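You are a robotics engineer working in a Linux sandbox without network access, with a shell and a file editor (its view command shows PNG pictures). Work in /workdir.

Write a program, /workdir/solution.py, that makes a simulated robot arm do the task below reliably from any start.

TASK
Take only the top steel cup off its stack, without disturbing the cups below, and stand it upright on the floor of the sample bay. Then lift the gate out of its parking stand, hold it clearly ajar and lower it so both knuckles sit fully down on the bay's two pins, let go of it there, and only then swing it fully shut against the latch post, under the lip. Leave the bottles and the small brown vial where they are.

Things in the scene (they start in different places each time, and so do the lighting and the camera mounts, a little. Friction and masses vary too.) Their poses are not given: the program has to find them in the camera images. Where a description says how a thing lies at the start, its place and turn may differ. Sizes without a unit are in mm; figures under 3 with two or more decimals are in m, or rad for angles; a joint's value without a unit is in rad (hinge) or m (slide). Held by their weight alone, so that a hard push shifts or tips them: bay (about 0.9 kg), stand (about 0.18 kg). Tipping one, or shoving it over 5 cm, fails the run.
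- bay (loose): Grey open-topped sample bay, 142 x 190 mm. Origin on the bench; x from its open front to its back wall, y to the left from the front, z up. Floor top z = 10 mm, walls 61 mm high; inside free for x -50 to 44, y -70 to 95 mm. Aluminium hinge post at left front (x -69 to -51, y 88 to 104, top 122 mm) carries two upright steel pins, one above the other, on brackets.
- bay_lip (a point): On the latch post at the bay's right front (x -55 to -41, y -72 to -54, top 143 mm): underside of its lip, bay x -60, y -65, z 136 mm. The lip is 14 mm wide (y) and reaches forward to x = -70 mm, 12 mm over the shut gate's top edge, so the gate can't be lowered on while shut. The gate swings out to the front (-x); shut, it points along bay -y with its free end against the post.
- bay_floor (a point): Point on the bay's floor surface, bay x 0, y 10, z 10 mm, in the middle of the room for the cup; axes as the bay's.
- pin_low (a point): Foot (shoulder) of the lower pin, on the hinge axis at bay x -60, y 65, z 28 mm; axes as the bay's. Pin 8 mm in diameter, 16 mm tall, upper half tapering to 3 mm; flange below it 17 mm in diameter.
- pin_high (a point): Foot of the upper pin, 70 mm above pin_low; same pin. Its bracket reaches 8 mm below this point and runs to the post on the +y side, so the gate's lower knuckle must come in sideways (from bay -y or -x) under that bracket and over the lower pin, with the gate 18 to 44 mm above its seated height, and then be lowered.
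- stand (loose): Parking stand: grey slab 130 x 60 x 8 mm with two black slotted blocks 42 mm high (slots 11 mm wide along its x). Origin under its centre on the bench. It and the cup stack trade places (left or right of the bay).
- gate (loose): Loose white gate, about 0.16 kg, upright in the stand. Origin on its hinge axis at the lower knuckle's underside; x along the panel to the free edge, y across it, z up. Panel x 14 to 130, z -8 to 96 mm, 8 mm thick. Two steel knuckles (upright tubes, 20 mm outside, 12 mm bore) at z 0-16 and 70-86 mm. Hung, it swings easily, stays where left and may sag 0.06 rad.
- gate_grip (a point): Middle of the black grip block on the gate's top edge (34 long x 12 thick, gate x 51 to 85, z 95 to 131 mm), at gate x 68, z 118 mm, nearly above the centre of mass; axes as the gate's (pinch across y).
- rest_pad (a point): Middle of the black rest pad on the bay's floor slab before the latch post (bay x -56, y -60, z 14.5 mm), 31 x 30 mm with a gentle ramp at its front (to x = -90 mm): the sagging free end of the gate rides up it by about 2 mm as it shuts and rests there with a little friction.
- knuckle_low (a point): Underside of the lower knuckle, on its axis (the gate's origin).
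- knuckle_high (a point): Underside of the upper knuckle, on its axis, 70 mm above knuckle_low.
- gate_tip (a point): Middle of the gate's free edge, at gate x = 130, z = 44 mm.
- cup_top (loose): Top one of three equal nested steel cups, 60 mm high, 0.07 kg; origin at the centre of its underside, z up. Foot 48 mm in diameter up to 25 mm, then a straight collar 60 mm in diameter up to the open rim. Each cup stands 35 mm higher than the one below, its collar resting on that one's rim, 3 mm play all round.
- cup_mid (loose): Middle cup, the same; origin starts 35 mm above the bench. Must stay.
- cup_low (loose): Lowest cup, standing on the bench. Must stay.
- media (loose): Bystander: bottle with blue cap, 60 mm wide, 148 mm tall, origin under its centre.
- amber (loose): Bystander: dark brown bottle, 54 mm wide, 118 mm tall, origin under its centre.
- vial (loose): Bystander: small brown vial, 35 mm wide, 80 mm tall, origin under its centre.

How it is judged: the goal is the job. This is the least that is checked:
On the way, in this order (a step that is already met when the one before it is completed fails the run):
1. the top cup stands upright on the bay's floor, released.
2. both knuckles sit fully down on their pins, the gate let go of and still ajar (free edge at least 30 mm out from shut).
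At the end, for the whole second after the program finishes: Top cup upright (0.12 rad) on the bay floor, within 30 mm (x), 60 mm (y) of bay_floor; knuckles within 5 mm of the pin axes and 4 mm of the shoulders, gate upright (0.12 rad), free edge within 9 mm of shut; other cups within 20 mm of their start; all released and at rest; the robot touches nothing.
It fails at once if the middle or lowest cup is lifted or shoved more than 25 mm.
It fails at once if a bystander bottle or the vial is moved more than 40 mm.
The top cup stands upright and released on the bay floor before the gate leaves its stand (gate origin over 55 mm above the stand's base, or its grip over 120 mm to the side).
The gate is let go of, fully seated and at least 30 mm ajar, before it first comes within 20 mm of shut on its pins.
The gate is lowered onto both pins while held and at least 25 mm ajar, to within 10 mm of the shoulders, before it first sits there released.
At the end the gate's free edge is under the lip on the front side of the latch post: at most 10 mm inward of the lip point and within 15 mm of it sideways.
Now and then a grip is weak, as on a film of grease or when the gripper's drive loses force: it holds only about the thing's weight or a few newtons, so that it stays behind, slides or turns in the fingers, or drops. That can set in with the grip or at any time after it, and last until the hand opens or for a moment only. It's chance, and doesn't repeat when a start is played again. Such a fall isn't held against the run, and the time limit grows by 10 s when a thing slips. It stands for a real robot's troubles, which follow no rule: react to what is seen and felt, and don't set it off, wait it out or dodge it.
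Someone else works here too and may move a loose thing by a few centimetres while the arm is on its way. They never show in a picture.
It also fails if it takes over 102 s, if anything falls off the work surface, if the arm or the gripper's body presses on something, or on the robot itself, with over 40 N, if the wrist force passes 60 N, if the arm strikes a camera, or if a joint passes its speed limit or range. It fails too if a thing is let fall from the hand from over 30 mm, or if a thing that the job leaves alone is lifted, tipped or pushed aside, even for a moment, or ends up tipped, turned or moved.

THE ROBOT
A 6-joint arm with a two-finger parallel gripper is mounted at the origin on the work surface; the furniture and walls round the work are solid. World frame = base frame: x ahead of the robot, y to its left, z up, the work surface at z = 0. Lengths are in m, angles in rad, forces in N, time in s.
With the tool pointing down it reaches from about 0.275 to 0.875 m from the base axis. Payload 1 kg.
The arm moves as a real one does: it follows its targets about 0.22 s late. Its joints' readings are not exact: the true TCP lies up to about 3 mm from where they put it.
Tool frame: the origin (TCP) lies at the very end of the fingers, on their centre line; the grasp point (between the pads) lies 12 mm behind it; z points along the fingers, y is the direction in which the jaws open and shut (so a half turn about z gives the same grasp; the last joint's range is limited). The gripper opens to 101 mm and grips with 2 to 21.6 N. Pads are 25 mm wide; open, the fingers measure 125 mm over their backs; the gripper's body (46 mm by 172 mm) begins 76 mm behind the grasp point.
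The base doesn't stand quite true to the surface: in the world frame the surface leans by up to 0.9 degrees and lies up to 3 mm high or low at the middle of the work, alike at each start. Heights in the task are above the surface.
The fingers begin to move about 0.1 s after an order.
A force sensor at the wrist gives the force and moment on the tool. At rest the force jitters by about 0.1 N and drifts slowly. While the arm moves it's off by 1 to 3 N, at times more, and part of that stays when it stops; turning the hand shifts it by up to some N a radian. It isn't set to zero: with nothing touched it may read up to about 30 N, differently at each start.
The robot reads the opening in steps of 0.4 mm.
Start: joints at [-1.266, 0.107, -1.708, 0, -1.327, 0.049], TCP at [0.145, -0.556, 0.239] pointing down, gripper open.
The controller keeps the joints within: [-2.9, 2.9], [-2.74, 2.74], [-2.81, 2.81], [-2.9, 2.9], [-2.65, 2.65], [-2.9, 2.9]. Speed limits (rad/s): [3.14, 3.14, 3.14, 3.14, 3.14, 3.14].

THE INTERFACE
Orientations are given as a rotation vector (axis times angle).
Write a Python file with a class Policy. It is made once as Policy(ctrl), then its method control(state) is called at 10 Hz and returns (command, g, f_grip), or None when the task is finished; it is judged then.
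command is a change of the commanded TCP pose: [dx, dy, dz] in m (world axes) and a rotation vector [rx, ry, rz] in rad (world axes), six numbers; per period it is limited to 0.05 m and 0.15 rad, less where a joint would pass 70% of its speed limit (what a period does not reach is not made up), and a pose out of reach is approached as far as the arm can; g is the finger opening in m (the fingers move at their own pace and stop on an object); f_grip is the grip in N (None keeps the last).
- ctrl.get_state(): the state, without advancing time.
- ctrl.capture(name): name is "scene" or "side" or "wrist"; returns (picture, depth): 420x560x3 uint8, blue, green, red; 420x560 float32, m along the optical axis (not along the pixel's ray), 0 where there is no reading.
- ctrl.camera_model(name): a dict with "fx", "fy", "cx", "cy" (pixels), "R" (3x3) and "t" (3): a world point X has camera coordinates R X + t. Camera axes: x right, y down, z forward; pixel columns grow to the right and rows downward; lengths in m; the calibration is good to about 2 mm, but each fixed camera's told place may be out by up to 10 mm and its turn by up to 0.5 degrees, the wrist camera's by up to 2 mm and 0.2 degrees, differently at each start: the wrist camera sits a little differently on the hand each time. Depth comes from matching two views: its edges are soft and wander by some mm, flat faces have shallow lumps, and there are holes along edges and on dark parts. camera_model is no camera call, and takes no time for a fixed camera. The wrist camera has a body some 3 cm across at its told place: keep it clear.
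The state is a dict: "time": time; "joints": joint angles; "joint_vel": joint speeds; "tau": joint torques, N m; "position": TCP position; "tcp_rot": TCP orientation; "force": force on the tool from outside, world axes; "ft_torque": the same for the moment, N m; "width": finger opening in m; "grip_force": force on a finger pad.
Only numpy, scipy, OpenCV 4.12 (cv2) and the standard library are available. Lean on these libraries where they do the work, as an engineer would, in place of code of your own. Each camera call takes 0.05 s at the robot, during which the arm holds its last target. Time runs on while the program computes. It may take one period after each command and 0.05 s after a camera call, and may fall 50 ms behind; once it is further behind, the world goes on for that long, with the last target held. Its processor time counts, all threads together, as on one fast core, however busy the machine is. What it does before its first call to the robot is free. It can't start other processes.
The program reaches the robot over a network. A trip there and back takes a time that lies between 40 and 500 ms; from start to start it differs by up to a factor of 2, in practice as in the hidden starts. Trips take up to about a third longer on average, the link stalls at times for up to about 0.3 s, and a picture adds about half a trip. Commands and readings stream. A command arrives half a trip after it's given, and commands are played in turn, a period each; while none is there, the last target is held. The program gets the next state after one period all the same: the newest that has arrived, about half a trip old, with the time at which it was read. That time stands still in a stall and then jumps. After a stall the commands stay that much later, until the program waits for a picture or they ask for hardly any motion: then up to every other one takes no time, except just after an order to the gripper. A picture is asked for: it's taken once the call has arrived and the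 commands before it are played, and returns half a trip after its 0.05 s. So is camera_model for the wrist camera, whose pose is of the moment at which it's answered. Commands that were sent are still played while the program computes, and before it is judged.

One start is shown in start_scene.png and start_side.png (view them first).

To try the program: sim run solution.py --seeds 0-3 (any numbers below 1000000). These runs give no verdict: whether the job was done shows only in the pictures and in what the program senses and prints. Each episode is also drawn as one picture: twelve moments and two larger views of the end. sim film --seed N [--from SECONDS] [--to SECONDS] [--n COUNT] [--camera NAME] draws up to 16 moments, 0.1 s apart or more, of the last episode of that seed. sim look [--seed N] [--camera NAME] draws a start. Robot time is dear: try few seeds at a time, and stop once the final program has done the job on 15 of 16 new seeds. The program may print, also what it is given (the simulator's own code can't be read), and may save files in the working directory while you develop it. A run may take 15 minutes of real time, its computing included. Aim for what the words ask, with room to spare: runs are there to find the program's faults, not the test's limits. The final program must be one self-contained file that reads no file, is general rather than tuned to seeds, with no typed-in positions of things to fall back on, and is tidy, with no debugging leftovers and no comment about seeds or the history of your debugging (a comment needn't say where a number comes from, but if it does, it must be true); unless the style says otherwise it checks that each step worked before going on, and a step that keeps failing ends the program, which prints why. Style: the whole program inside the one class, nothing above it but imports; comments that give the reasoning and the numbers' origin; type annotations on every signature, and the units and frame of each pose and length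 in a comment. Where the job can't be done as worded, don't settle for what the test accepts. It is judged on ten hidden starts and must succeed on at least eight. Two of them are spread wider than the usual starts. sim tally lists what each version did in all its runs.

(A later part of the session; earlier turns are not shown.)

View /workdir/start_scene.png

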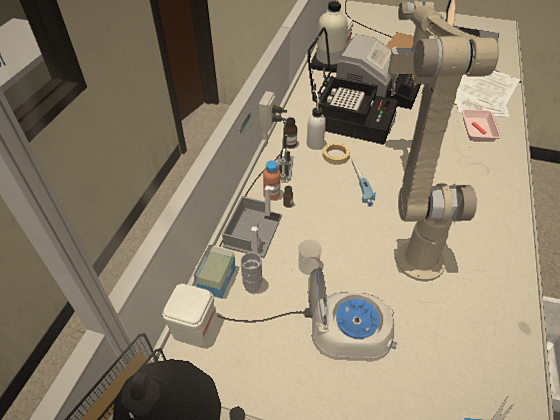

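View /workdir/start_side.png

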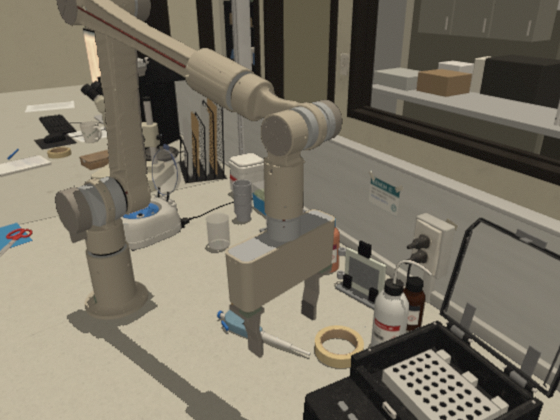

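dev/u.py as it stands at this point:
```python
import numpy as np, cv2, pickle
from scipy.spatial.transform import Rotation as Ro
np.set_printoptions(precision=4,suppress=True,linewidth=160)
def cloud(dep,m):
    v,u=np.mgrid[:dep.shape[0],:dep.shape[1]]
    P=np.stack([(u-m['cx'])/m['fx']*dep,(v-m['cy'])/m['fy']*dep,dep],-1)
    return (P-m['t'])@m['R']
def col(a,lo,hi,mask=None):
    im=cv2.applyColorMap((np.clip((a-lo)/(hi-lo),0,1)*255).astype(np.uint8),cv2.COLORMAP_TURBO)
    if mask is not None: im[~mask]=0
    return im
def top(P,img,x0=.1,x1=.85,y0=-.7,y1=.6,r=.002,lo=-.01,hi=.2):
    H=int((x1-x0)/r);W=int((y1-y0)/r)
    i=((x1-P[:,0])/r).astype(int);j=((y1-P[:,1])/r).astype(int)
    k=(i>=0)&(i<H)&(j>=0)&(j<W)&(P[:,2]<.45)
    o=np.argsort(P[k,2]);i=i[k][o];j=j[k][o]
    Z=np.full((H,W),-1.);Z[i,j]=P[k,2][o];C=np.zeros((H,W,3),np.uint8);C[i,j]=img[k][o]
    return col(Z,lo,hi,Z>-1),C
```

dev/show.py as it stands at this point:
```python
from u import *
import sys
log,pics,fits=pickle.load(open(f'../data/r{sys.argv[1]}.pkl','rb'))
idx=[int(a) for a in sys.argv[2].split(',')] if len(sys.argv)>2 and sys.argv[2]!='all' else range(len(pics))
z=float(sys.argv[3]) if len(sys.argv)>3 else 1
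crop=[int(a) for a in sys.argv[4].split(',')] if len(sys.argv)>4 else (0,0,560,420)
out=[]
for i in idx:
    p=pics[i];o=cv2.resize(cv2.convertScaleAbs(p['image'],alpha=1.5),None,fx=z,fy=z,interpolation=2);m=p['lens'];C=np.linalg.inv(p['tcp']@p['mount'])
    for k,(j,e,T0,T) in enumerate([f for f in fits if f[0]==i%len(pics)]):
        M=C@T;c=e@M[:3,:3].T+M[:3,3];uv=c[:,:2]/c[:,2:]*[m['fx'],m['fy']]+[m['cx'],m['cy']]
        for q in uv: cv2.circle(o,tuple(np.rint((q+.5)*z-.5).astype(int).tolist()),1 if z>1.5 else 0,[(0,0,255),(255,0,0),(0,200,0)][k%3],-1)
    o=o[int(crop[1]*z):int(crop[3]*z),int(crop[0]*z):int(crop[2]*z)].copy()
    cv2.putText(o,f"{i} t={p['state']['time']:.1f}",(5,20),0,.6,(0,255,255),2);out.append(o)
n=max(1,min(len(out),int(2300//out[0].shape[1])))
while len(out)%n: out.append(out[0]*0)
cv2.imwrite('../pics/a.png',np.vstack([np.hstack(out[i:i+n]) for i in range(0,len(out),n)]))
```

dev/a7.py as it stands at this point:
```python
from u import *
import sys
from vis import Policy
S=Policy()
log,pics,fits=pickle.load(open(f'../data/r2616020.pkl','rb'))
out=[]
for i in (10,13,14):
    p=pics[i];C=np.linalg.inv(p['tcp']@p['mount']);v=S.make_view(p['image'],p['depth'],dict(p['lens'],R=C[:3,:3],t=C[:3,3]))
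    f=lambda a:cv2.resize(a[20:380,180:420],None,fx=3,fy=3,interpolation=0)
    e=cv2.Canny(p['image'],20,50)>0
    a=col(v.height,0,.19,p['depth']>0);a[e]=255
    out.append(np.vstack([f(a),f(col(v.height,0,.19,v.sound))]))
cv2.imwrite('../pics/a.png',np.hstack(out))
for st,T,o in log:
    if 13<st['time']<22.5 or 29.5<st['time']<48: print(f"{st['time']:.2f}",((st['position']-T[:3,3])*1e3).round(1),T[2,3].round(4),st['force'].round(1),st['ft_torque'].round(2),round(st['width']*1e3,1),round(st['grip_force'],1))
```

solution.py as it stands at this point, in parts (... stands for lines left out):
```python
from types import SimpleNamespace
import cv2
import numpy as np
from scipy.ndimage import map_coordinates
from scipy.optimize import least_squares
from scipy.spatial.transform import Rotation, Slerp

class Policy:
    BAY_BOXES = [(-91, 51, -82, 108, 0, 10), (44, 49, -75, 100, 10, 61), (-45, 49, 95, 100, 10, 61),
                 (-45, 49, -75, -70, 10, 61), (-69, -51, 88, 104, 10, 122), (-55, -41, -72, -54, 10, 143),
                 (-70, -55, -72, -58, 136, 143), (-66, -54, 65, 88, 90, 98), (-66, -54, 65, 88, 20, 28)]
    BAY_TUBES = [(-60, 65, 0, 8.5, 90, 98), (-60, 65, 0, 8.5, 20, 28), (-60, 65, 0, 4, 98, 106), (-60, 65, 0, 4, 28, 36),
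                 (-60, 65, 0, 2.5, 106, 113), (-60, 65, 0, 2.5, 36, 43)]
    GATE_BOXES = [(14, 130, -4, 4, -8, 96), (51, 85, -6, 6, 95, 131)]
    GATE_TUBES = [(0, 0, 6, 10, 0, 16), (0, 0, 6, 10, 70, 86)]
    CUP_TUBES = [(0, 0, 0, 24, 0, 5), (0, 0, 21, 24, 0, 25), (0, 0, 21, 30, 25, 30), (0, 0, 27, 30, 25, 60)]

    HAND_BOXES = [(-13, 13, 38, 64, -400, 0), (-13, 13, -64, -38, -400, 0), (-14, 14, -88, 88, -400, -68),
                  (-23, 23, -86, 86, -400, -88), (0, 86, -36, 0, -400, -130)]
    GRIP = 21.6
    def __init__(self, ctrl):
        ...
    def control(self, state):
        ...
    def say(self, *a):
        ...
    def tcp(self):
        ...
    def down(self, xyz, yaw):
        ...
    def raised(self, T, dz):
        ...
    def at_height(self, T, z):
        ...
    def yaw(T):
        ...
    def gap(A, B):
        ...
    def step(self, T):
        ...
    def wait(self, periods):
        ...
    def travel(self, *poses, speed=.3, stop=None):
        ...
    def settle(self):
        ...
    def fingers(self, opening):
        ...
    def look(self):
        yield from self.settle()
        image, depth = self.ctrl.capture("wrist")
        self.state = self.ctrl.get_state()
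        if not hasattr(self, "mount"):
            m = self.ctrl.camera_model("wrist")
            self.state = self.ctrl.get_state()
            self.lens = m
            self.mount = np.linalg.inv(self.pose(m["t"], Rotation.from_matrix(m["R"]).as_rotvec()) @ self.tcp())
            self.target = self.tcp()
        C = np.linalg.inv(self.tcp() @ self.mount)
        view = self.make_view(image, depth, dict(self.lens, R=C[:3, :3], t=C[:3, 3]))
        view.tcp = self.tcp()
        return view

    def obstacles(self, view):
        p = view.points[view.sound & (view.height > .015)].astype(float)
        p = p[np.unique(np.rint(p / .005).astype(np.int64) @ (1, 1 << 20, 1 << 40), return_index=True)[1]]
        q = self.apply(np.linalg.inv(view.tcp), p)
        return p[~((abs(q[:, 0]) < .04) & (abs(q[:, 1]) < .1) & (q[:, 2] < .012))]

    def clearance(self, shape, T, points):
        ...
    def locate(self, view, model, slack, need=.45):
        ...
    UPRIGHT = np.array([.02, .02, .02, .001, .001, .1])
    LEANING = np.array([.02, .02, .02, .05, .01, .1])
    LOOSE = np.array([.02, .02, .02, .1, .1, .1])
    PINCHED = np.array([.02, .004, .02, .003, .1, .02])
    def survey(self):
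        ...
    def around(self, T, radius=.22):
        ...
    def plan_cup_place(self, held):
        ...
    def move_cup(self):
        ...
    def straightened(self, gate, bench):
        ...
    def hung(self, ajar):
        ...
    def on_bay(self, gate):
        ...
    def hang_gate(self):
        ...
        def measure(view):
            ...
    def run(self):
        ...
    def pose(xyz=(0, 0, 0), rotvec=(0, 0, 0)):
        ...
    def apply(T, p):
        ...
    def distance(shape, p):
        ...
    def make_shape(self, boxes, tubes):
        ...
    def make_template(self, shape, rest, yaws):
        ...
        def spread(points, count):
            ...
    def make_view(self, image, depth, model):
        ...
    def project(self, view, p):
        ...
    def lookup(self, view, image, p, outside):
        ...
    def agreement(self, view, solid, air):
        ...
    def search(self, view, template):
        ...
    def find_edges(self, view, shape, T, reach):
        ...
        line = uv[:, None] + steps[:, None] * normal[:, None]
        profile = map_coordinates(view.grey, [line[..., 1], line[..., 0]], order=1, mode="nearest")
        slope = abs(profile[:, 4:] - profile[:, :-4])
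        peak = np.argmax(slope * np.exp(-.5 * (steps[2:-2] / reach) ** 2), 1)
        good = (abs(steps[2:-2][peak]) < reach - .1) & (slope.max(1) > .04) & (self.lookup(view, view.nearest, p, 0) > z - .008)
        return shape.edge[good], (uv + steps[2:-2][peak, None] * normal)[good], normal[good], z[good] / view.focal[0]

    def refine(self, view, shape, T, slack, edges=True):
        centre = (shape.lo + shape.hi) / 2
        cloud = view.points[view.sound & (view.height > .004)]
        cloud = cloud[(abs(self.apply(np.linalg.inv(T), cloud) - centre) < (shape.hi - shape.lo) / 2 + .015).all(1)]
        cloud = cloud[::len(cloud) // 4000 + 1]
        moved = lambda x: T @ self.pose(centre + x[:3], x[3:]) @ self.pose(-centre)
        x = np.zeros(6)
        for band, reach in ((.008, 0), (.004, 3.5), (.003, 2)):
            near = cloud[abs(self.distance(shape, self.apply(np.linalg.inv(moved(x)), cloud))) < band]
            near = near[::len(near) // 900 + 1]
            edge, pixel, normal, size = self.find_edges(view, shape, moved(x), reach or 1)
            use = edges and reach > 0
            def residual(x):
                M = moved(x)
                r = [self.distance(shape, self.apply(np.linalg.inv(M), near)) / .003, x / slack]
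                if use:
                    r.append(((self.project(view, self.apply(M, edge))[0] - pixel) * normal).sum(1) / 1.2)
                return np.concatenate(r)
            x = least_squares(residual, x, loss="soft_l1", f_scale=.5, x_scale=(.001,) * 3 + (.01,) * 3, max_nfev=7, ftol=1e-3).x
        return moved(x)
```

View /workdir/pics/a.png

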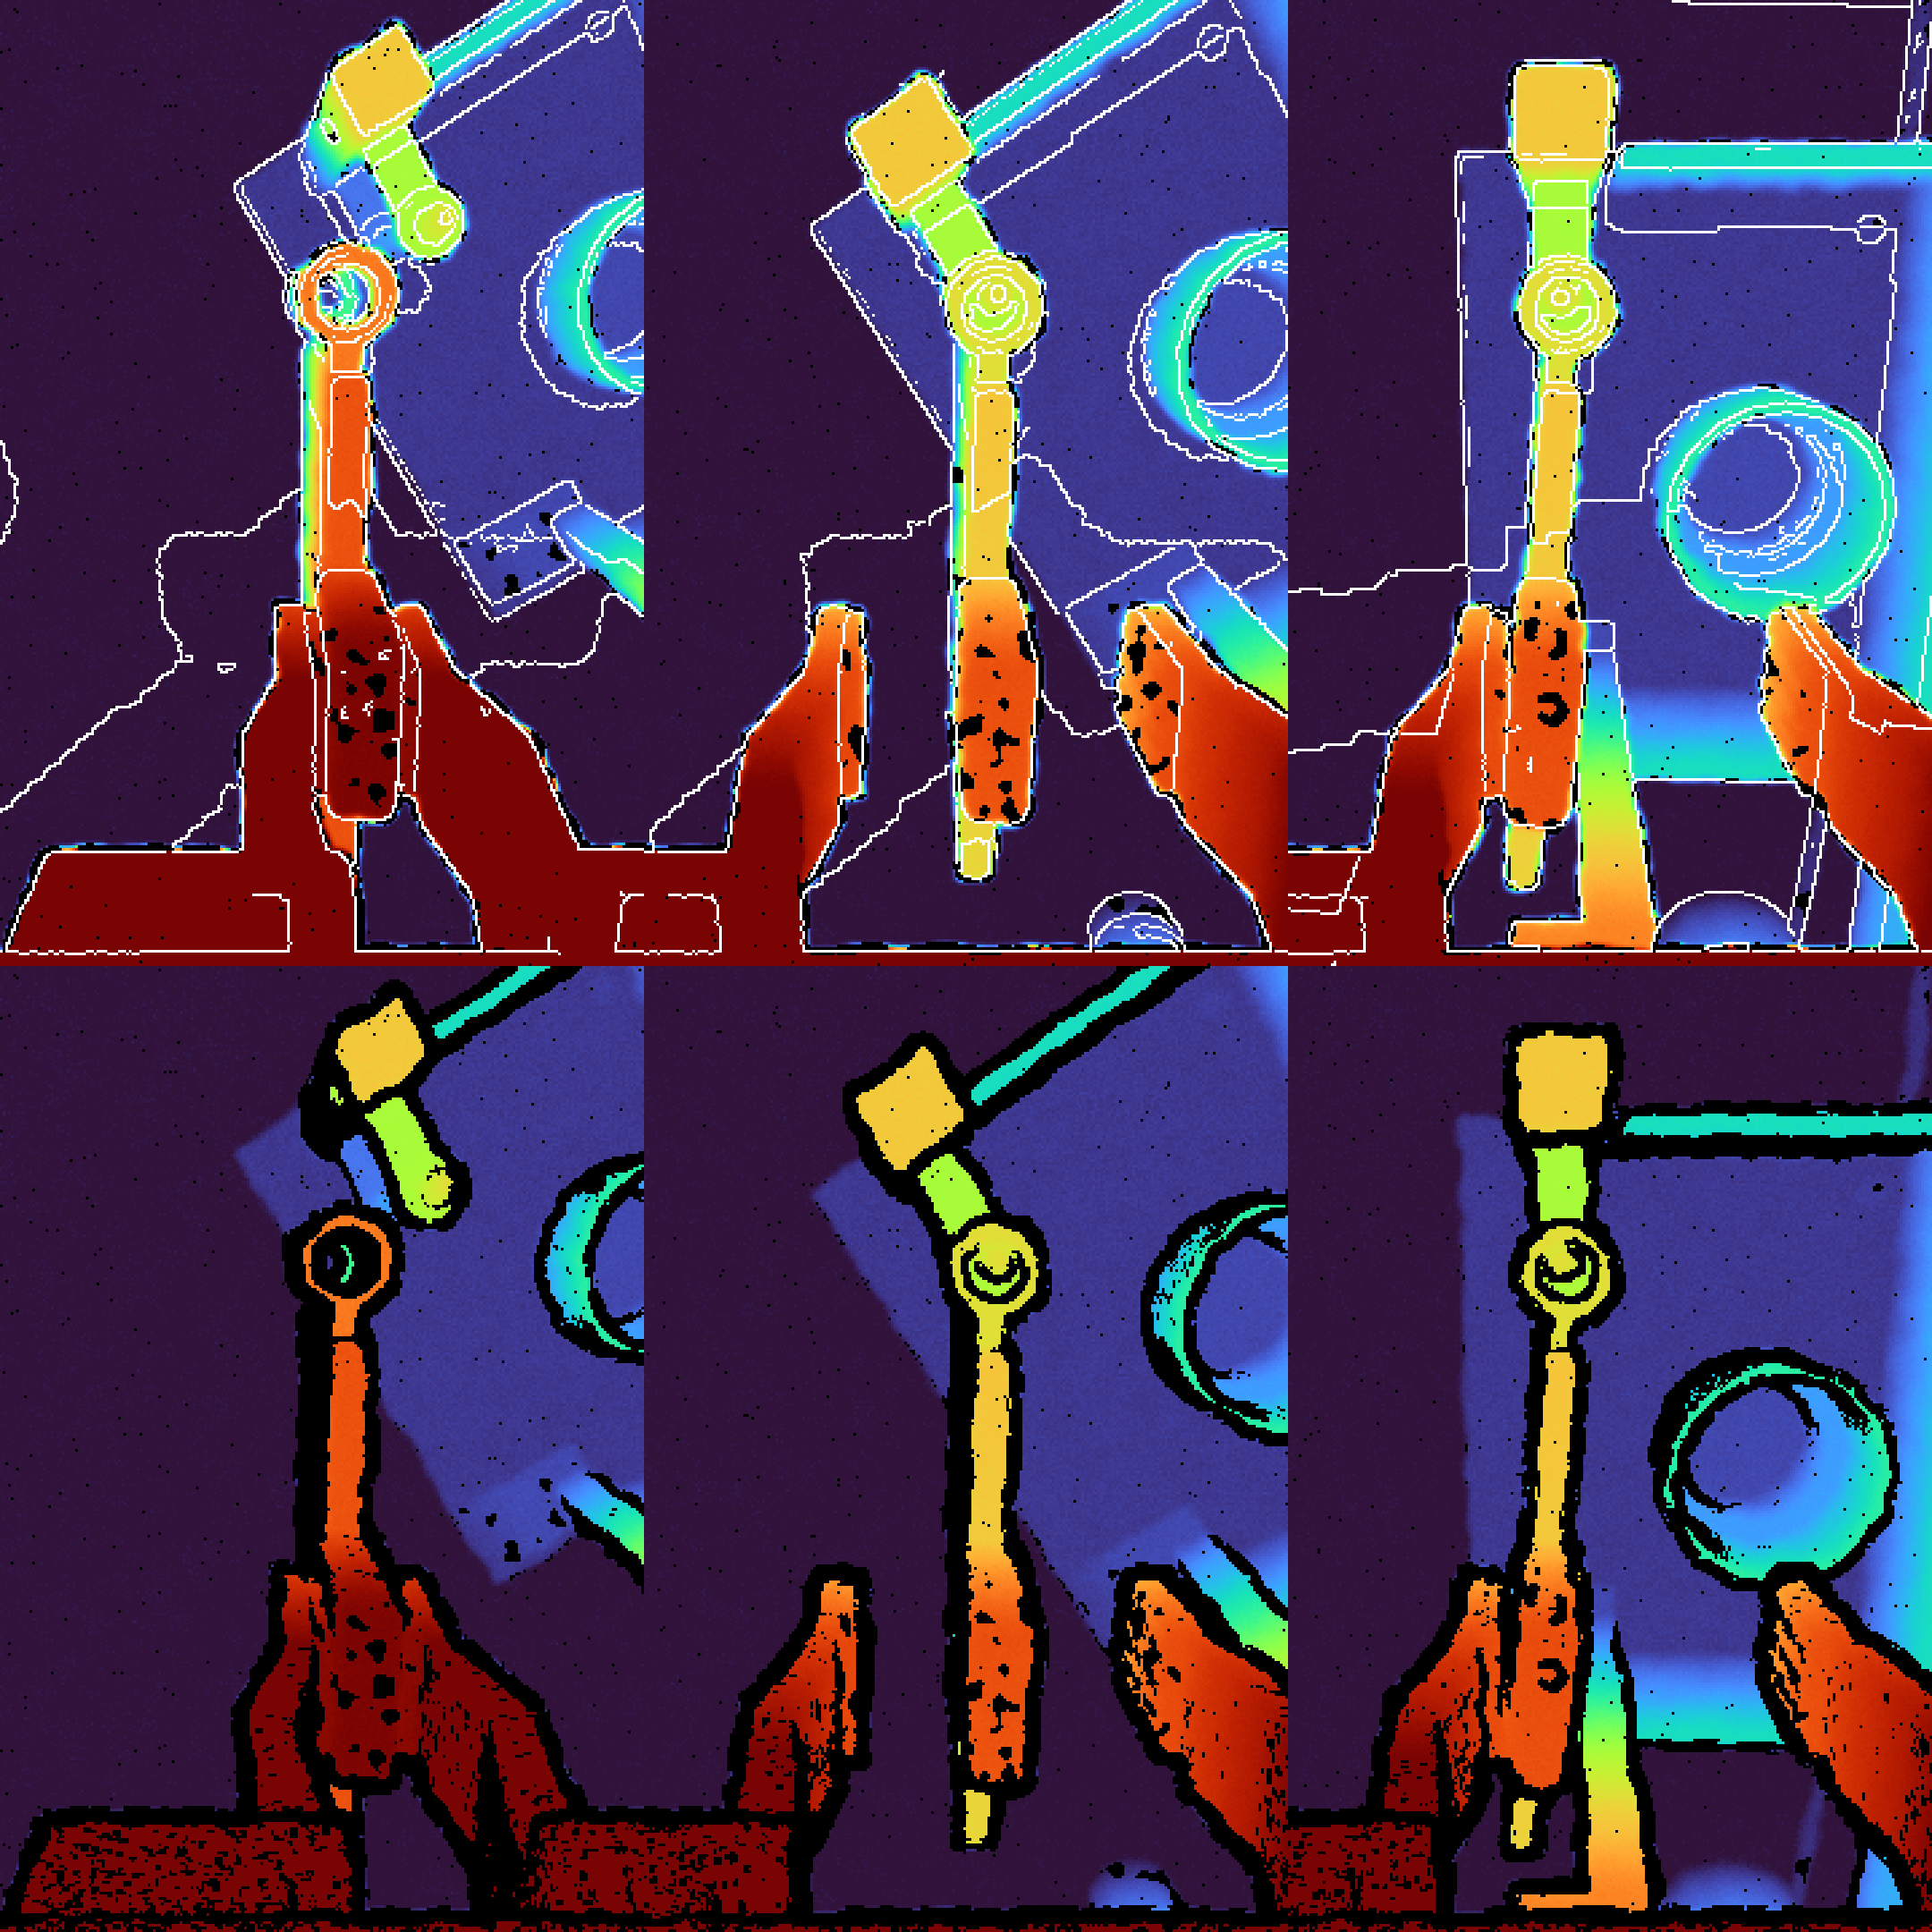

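```bash
cd /workdir; python3 - <<'E'
s=open('solution.py').read()
i=s.index('    def refine(')
s=s[:i]+'''    def refine(self, view, shape, T, slack, others=()):
        centre = (shape.lo + shape.hi) / 2
        cloud = view.points[view.sound & (view.height > .004)].astype(float)
        cloud = cloud[(abs(self.apply(np.linalg.inv(T), cloud) - centre) < (shape.hi - shape.lo) / 2 + .015).all(1)]
        cloud = cloud[np.unique(np.rint(cloud / .002).astype(np.int64) @ (1, 1 << 20, 1 << 40), return_index=True)[1]]
        cloud = cloud[np.random.default_rng(0).permutation(len(cloud))[:4000]]
        for other, at in others:
            cloud = cloud[self.distance(other, self.apply(np.linalg.inv(at), cloud)) > .002]
        moved = lambda x: T @ self.pose(centre + x[:3], x[3:]) @ self.pose(-centre)
        x = np.zeros(6)
        for band, reach in ((.010, 0), (.005, 0), (.004, 4), (.003, 2)):
            near = cloud[abs(self.distance(shape, self.apply(np.linalg.inv(moved(x)), cloud))) < band][:1000]
            edge, pixel, normal, size = self.find_edges(view, shape, moved(x), reach or 1)
            def residual(x):
                M = moved(x)
                r = [np.arctan(self.distance(shape, self.apply(np.linalg.inv(M), near)) / (band / 2)) * band / .006, x / slack]
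                if reach:
                    r.append(np.arctan(((self.project(view, self.apply(M, edge))[0] - pixel) * normal).sum(1) / (reach / 2)) * reach / 2)
                return np.concatenate(r)
            x = least_squares(residual, x, method="lm", x_scale=(.001,) * 3 + (.01,) * 3, max_nfev=8, ftol=1e-3).x
        return moved(x)
'''
s=s.replace("(51, 85, -6, 6, 95, 131)]","(51, 85, -6, 6, 95, 131), (8, 14, -3, 3, 0, 16), (8, 14, -3, 3, 70, 86)]")
s=s.replace('''        view.tcp = self.tcp()
''','''        view.tcp = self.tcp()
        self.mask_hand(view, self.state["width"])
''')
s=s.replace('''    def obstacles(self''','''    def mask_hand(self, view, width):
        close = (view.depth > 0) & (view.depth < .19)
        x, y, z = self.apply(np.linalg.inv(view.tcp), view.points[close]).T
        finger = (abs(x) < .016) & (abs(y) > width / 2 - .0005) & (abs(y) < width / 2 + .022) & (z < .003)
        view.sound[close] &= ~(finger | ((abs(x) < .03) & (z < -.06)))

    def obstacles(self''')
open('solution.py','w').write(s)
E
cat > dev/a8.py <<'E'
from u import *
import sys,time
sys.path.insert(0,'..')
from solution import Policy
S=Policy(None)
def view(p):
    C=np.linalg.inv(p['tcp']@p['mount']);v=S.make_view(p['image'],p['depth'],dict(p['lens'],R=C[:3,:3],t=C[:3,3]));v.tcp=p['tcp'];S.mask_hand(v,p['state']['width']);return v
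log,pics,fits=pickle.load(open(f'../data/r2616020.pkl','rb'))
rng=np.random.default_rng(0);new=[]
kind=lambda e:'bay' if e[:,0].min()<-.08 else 'hinge' if e[:,0].max()<-.04 else 'gate' if e[:,0].max()>.1 else 'cup'
last={}
for i,e,T0,T in fits:
    k=kind(e);v=view(pics[i]);sh=getattr(S,k+'_shape');last[k]=T
    if i<4: continue
    sl={'bay':S.UPRIGHT,'hinge':np.array([.01,.01,.01,.001,.001,.003]),'cup':S.LOOSE,'gate':S.PINCHED if pics[i]['state']['width']<.02 else S.LOOSE}[k]
    oth=[(S.gate_shape,last['gate'])] if k in('bay','hinge') and i>8 else []
    Rs=[];t=time.process_time()
    for j in range(6):
        P=S.pose(rng.normal(size=3)*(.002 if k!='gate' else np.array([.002,.001,.002]))*(j>0))
        Rs.append(S.refine(v,sh,T0@P,sl,oth))
    ref={'bay':(-.06,.065,.098),'hinge':(-.06,.065,.098),'gate':(0,0,.07),'cup':(0,0,0)}[k]
    X=np.array([np.r_[S.apply(R,ref)*1e3,np.degrees(Ro.from_matrix(R[:3,:3]).as_euler('xyz'))] for R in Rs])
    print(i,k,X.mean(0).round(1),X.std(0).round(2),round((time.process_time()-t)/6,3));new.append((i,sh.edge,T0,Rs[0]));last[k]=Rs[0]
pickle.dump((log,pics,new),open('../data/rtmp.pkl','wb'))
E
cd dev; OMP_NUM_THREADS=1 python3 a8.py;python3 show.py tmp 7,8,9,10,11,12,13,14,18 2.4 130,20,440,380
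```

View /workdir/pics/a.png

```text
4 cup [ 467.5 -332.    82.6    0.8    0.6  149.8] [0.95 1.33 0.02 0.15 0.2  0.16] 0.03
5 bay [524.2  82.6  98.   -0.1   0.3   1.4] [0.23 0.76 0.03 0.01 0.   0.17] 0.074
5 cup [576.2  32.3 175.8   0.5   0.1  71.5] [1.33 0.74 2.13 0.51 0.47 0.2 ] 0.03
6 cup [579.4  26.9  10.3   0.7   2.2  49.8] [1.57 1.59 1.89 0.58 0.68 0.27] 0.036
7 gate [424.5 389.7  87.6  -5.5   0.  -92.5] [0.05 0.02 0.05 0.16 0.04 0.13] 0.042
8 gate [418.6 389.9 102.2  -0.5  -0.2 -91.4] [0.04 0.01 0.01 0.01 0.02 0.02] 0.038
9 gate [ 496.5   83.1  244.7    0.     0.1 -122.1] [0.01 0.02 0.02 0.01 0.03 0.01] 0.035
9 bay [519.6  86.2  98.3   0.    0.6   1.4] [1.68 1.69 0.06 0.01 0.01 0.08] 0.073
10 gate [ 491.5   84.1  128.5   -0.3   -0.7 -121.3] [0.   0.01 0.03 0.   0.03 0.  ] 0.03
10 bay [520.9  86.2  97.6   0.    0.5   1.3] [0.01 0.02 0.02 0.   0.   0.01] 0.055
10 hinge [520.6  85.7  97.2   0.    0.5   1.4] [0.06 0.13 0.02 0.   0.   0.  ] 0.045
11 gate [ 518.2   85.2  127.4   -0.3   -0.3 -120.8] [0.05 0.04 0.   0.   0.   0.07] 0.033
11 bay [518.2  85.7  98.    0.    0.5   1.3] [2.21 0.01 0.02 0.   0.01 0.05] 0.058
11 hinge [517.6  84.1  98.5   0.    0.5   1.2] [0.49 1.05 0.04 0.   0.   0.  ] 0.039
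12 gate [ 516.3   87.    99.1   -1.7   -0.5 -118.7] [0.14 0.29 0.07 0.02 0.09 0.23] 0.037
13 gate [ 515.2   85.1   98.6   -1.5    3.4 -119.3] [0.33 0.16 0.04 0.24 0.04 0.08] 0.042
13 bay [516.8  84.7  99.3   0.    1.9   2.2] [1.48 0.09 0.05 0.01 0.03 0.21] 0.06
14 gate [519.3  84.8  98.5   5.    2.7 -85.7] [1.17 3.82 0.24 1.34 0.09 0.7 ] 0.044
14 bay [515.4  82.7  98.9   0.    1.5   2.5] [0.05 0.02 0.01 0.   0.   0.02] 0.053
15 gate [520.1  83.3  98.3   4.5   2.6 -85.6] [1.06 3.71 0.16 0.92 0.34 1.08] 0.046
15 bay [515.2  84.3  98.8   0.1   1.5   2.7] [0.13 2.44 0.04 0.01 0.   0.03] 0.054
16 gate [519.4  88.2  98.3   3.5   2.3 -86.3] [0.91 3.27 0.2  3.53 0.23 2.05] 0.045
16 bay [515.3  83.4  98.8   0.    1.5   2.6] [0.06 1.97 0.04 0.01 0.   0.08] 0.056
17 gate [518.9  86.5  98.    3.7   2.2 -84.7] [1.26 2.46 0.23 0.55 0.27 0.51] 0.041
17 bay [515.3  85.1  98.8   0.1   1.5   2.6] [0.09 2.61 0.02 0.01 0.   0.07] 0.059
18 bay [517.   82.4  98.8   0.    1.4   2.4] [0.8  0.08 0.03 0.   0.01 0.06] 0.076
18 gate [516.2  84.5  98.6  -2.6   2.8 -90.8] [2.13 1.64 0.17 0.83 0.15 1.19] 0.04
```

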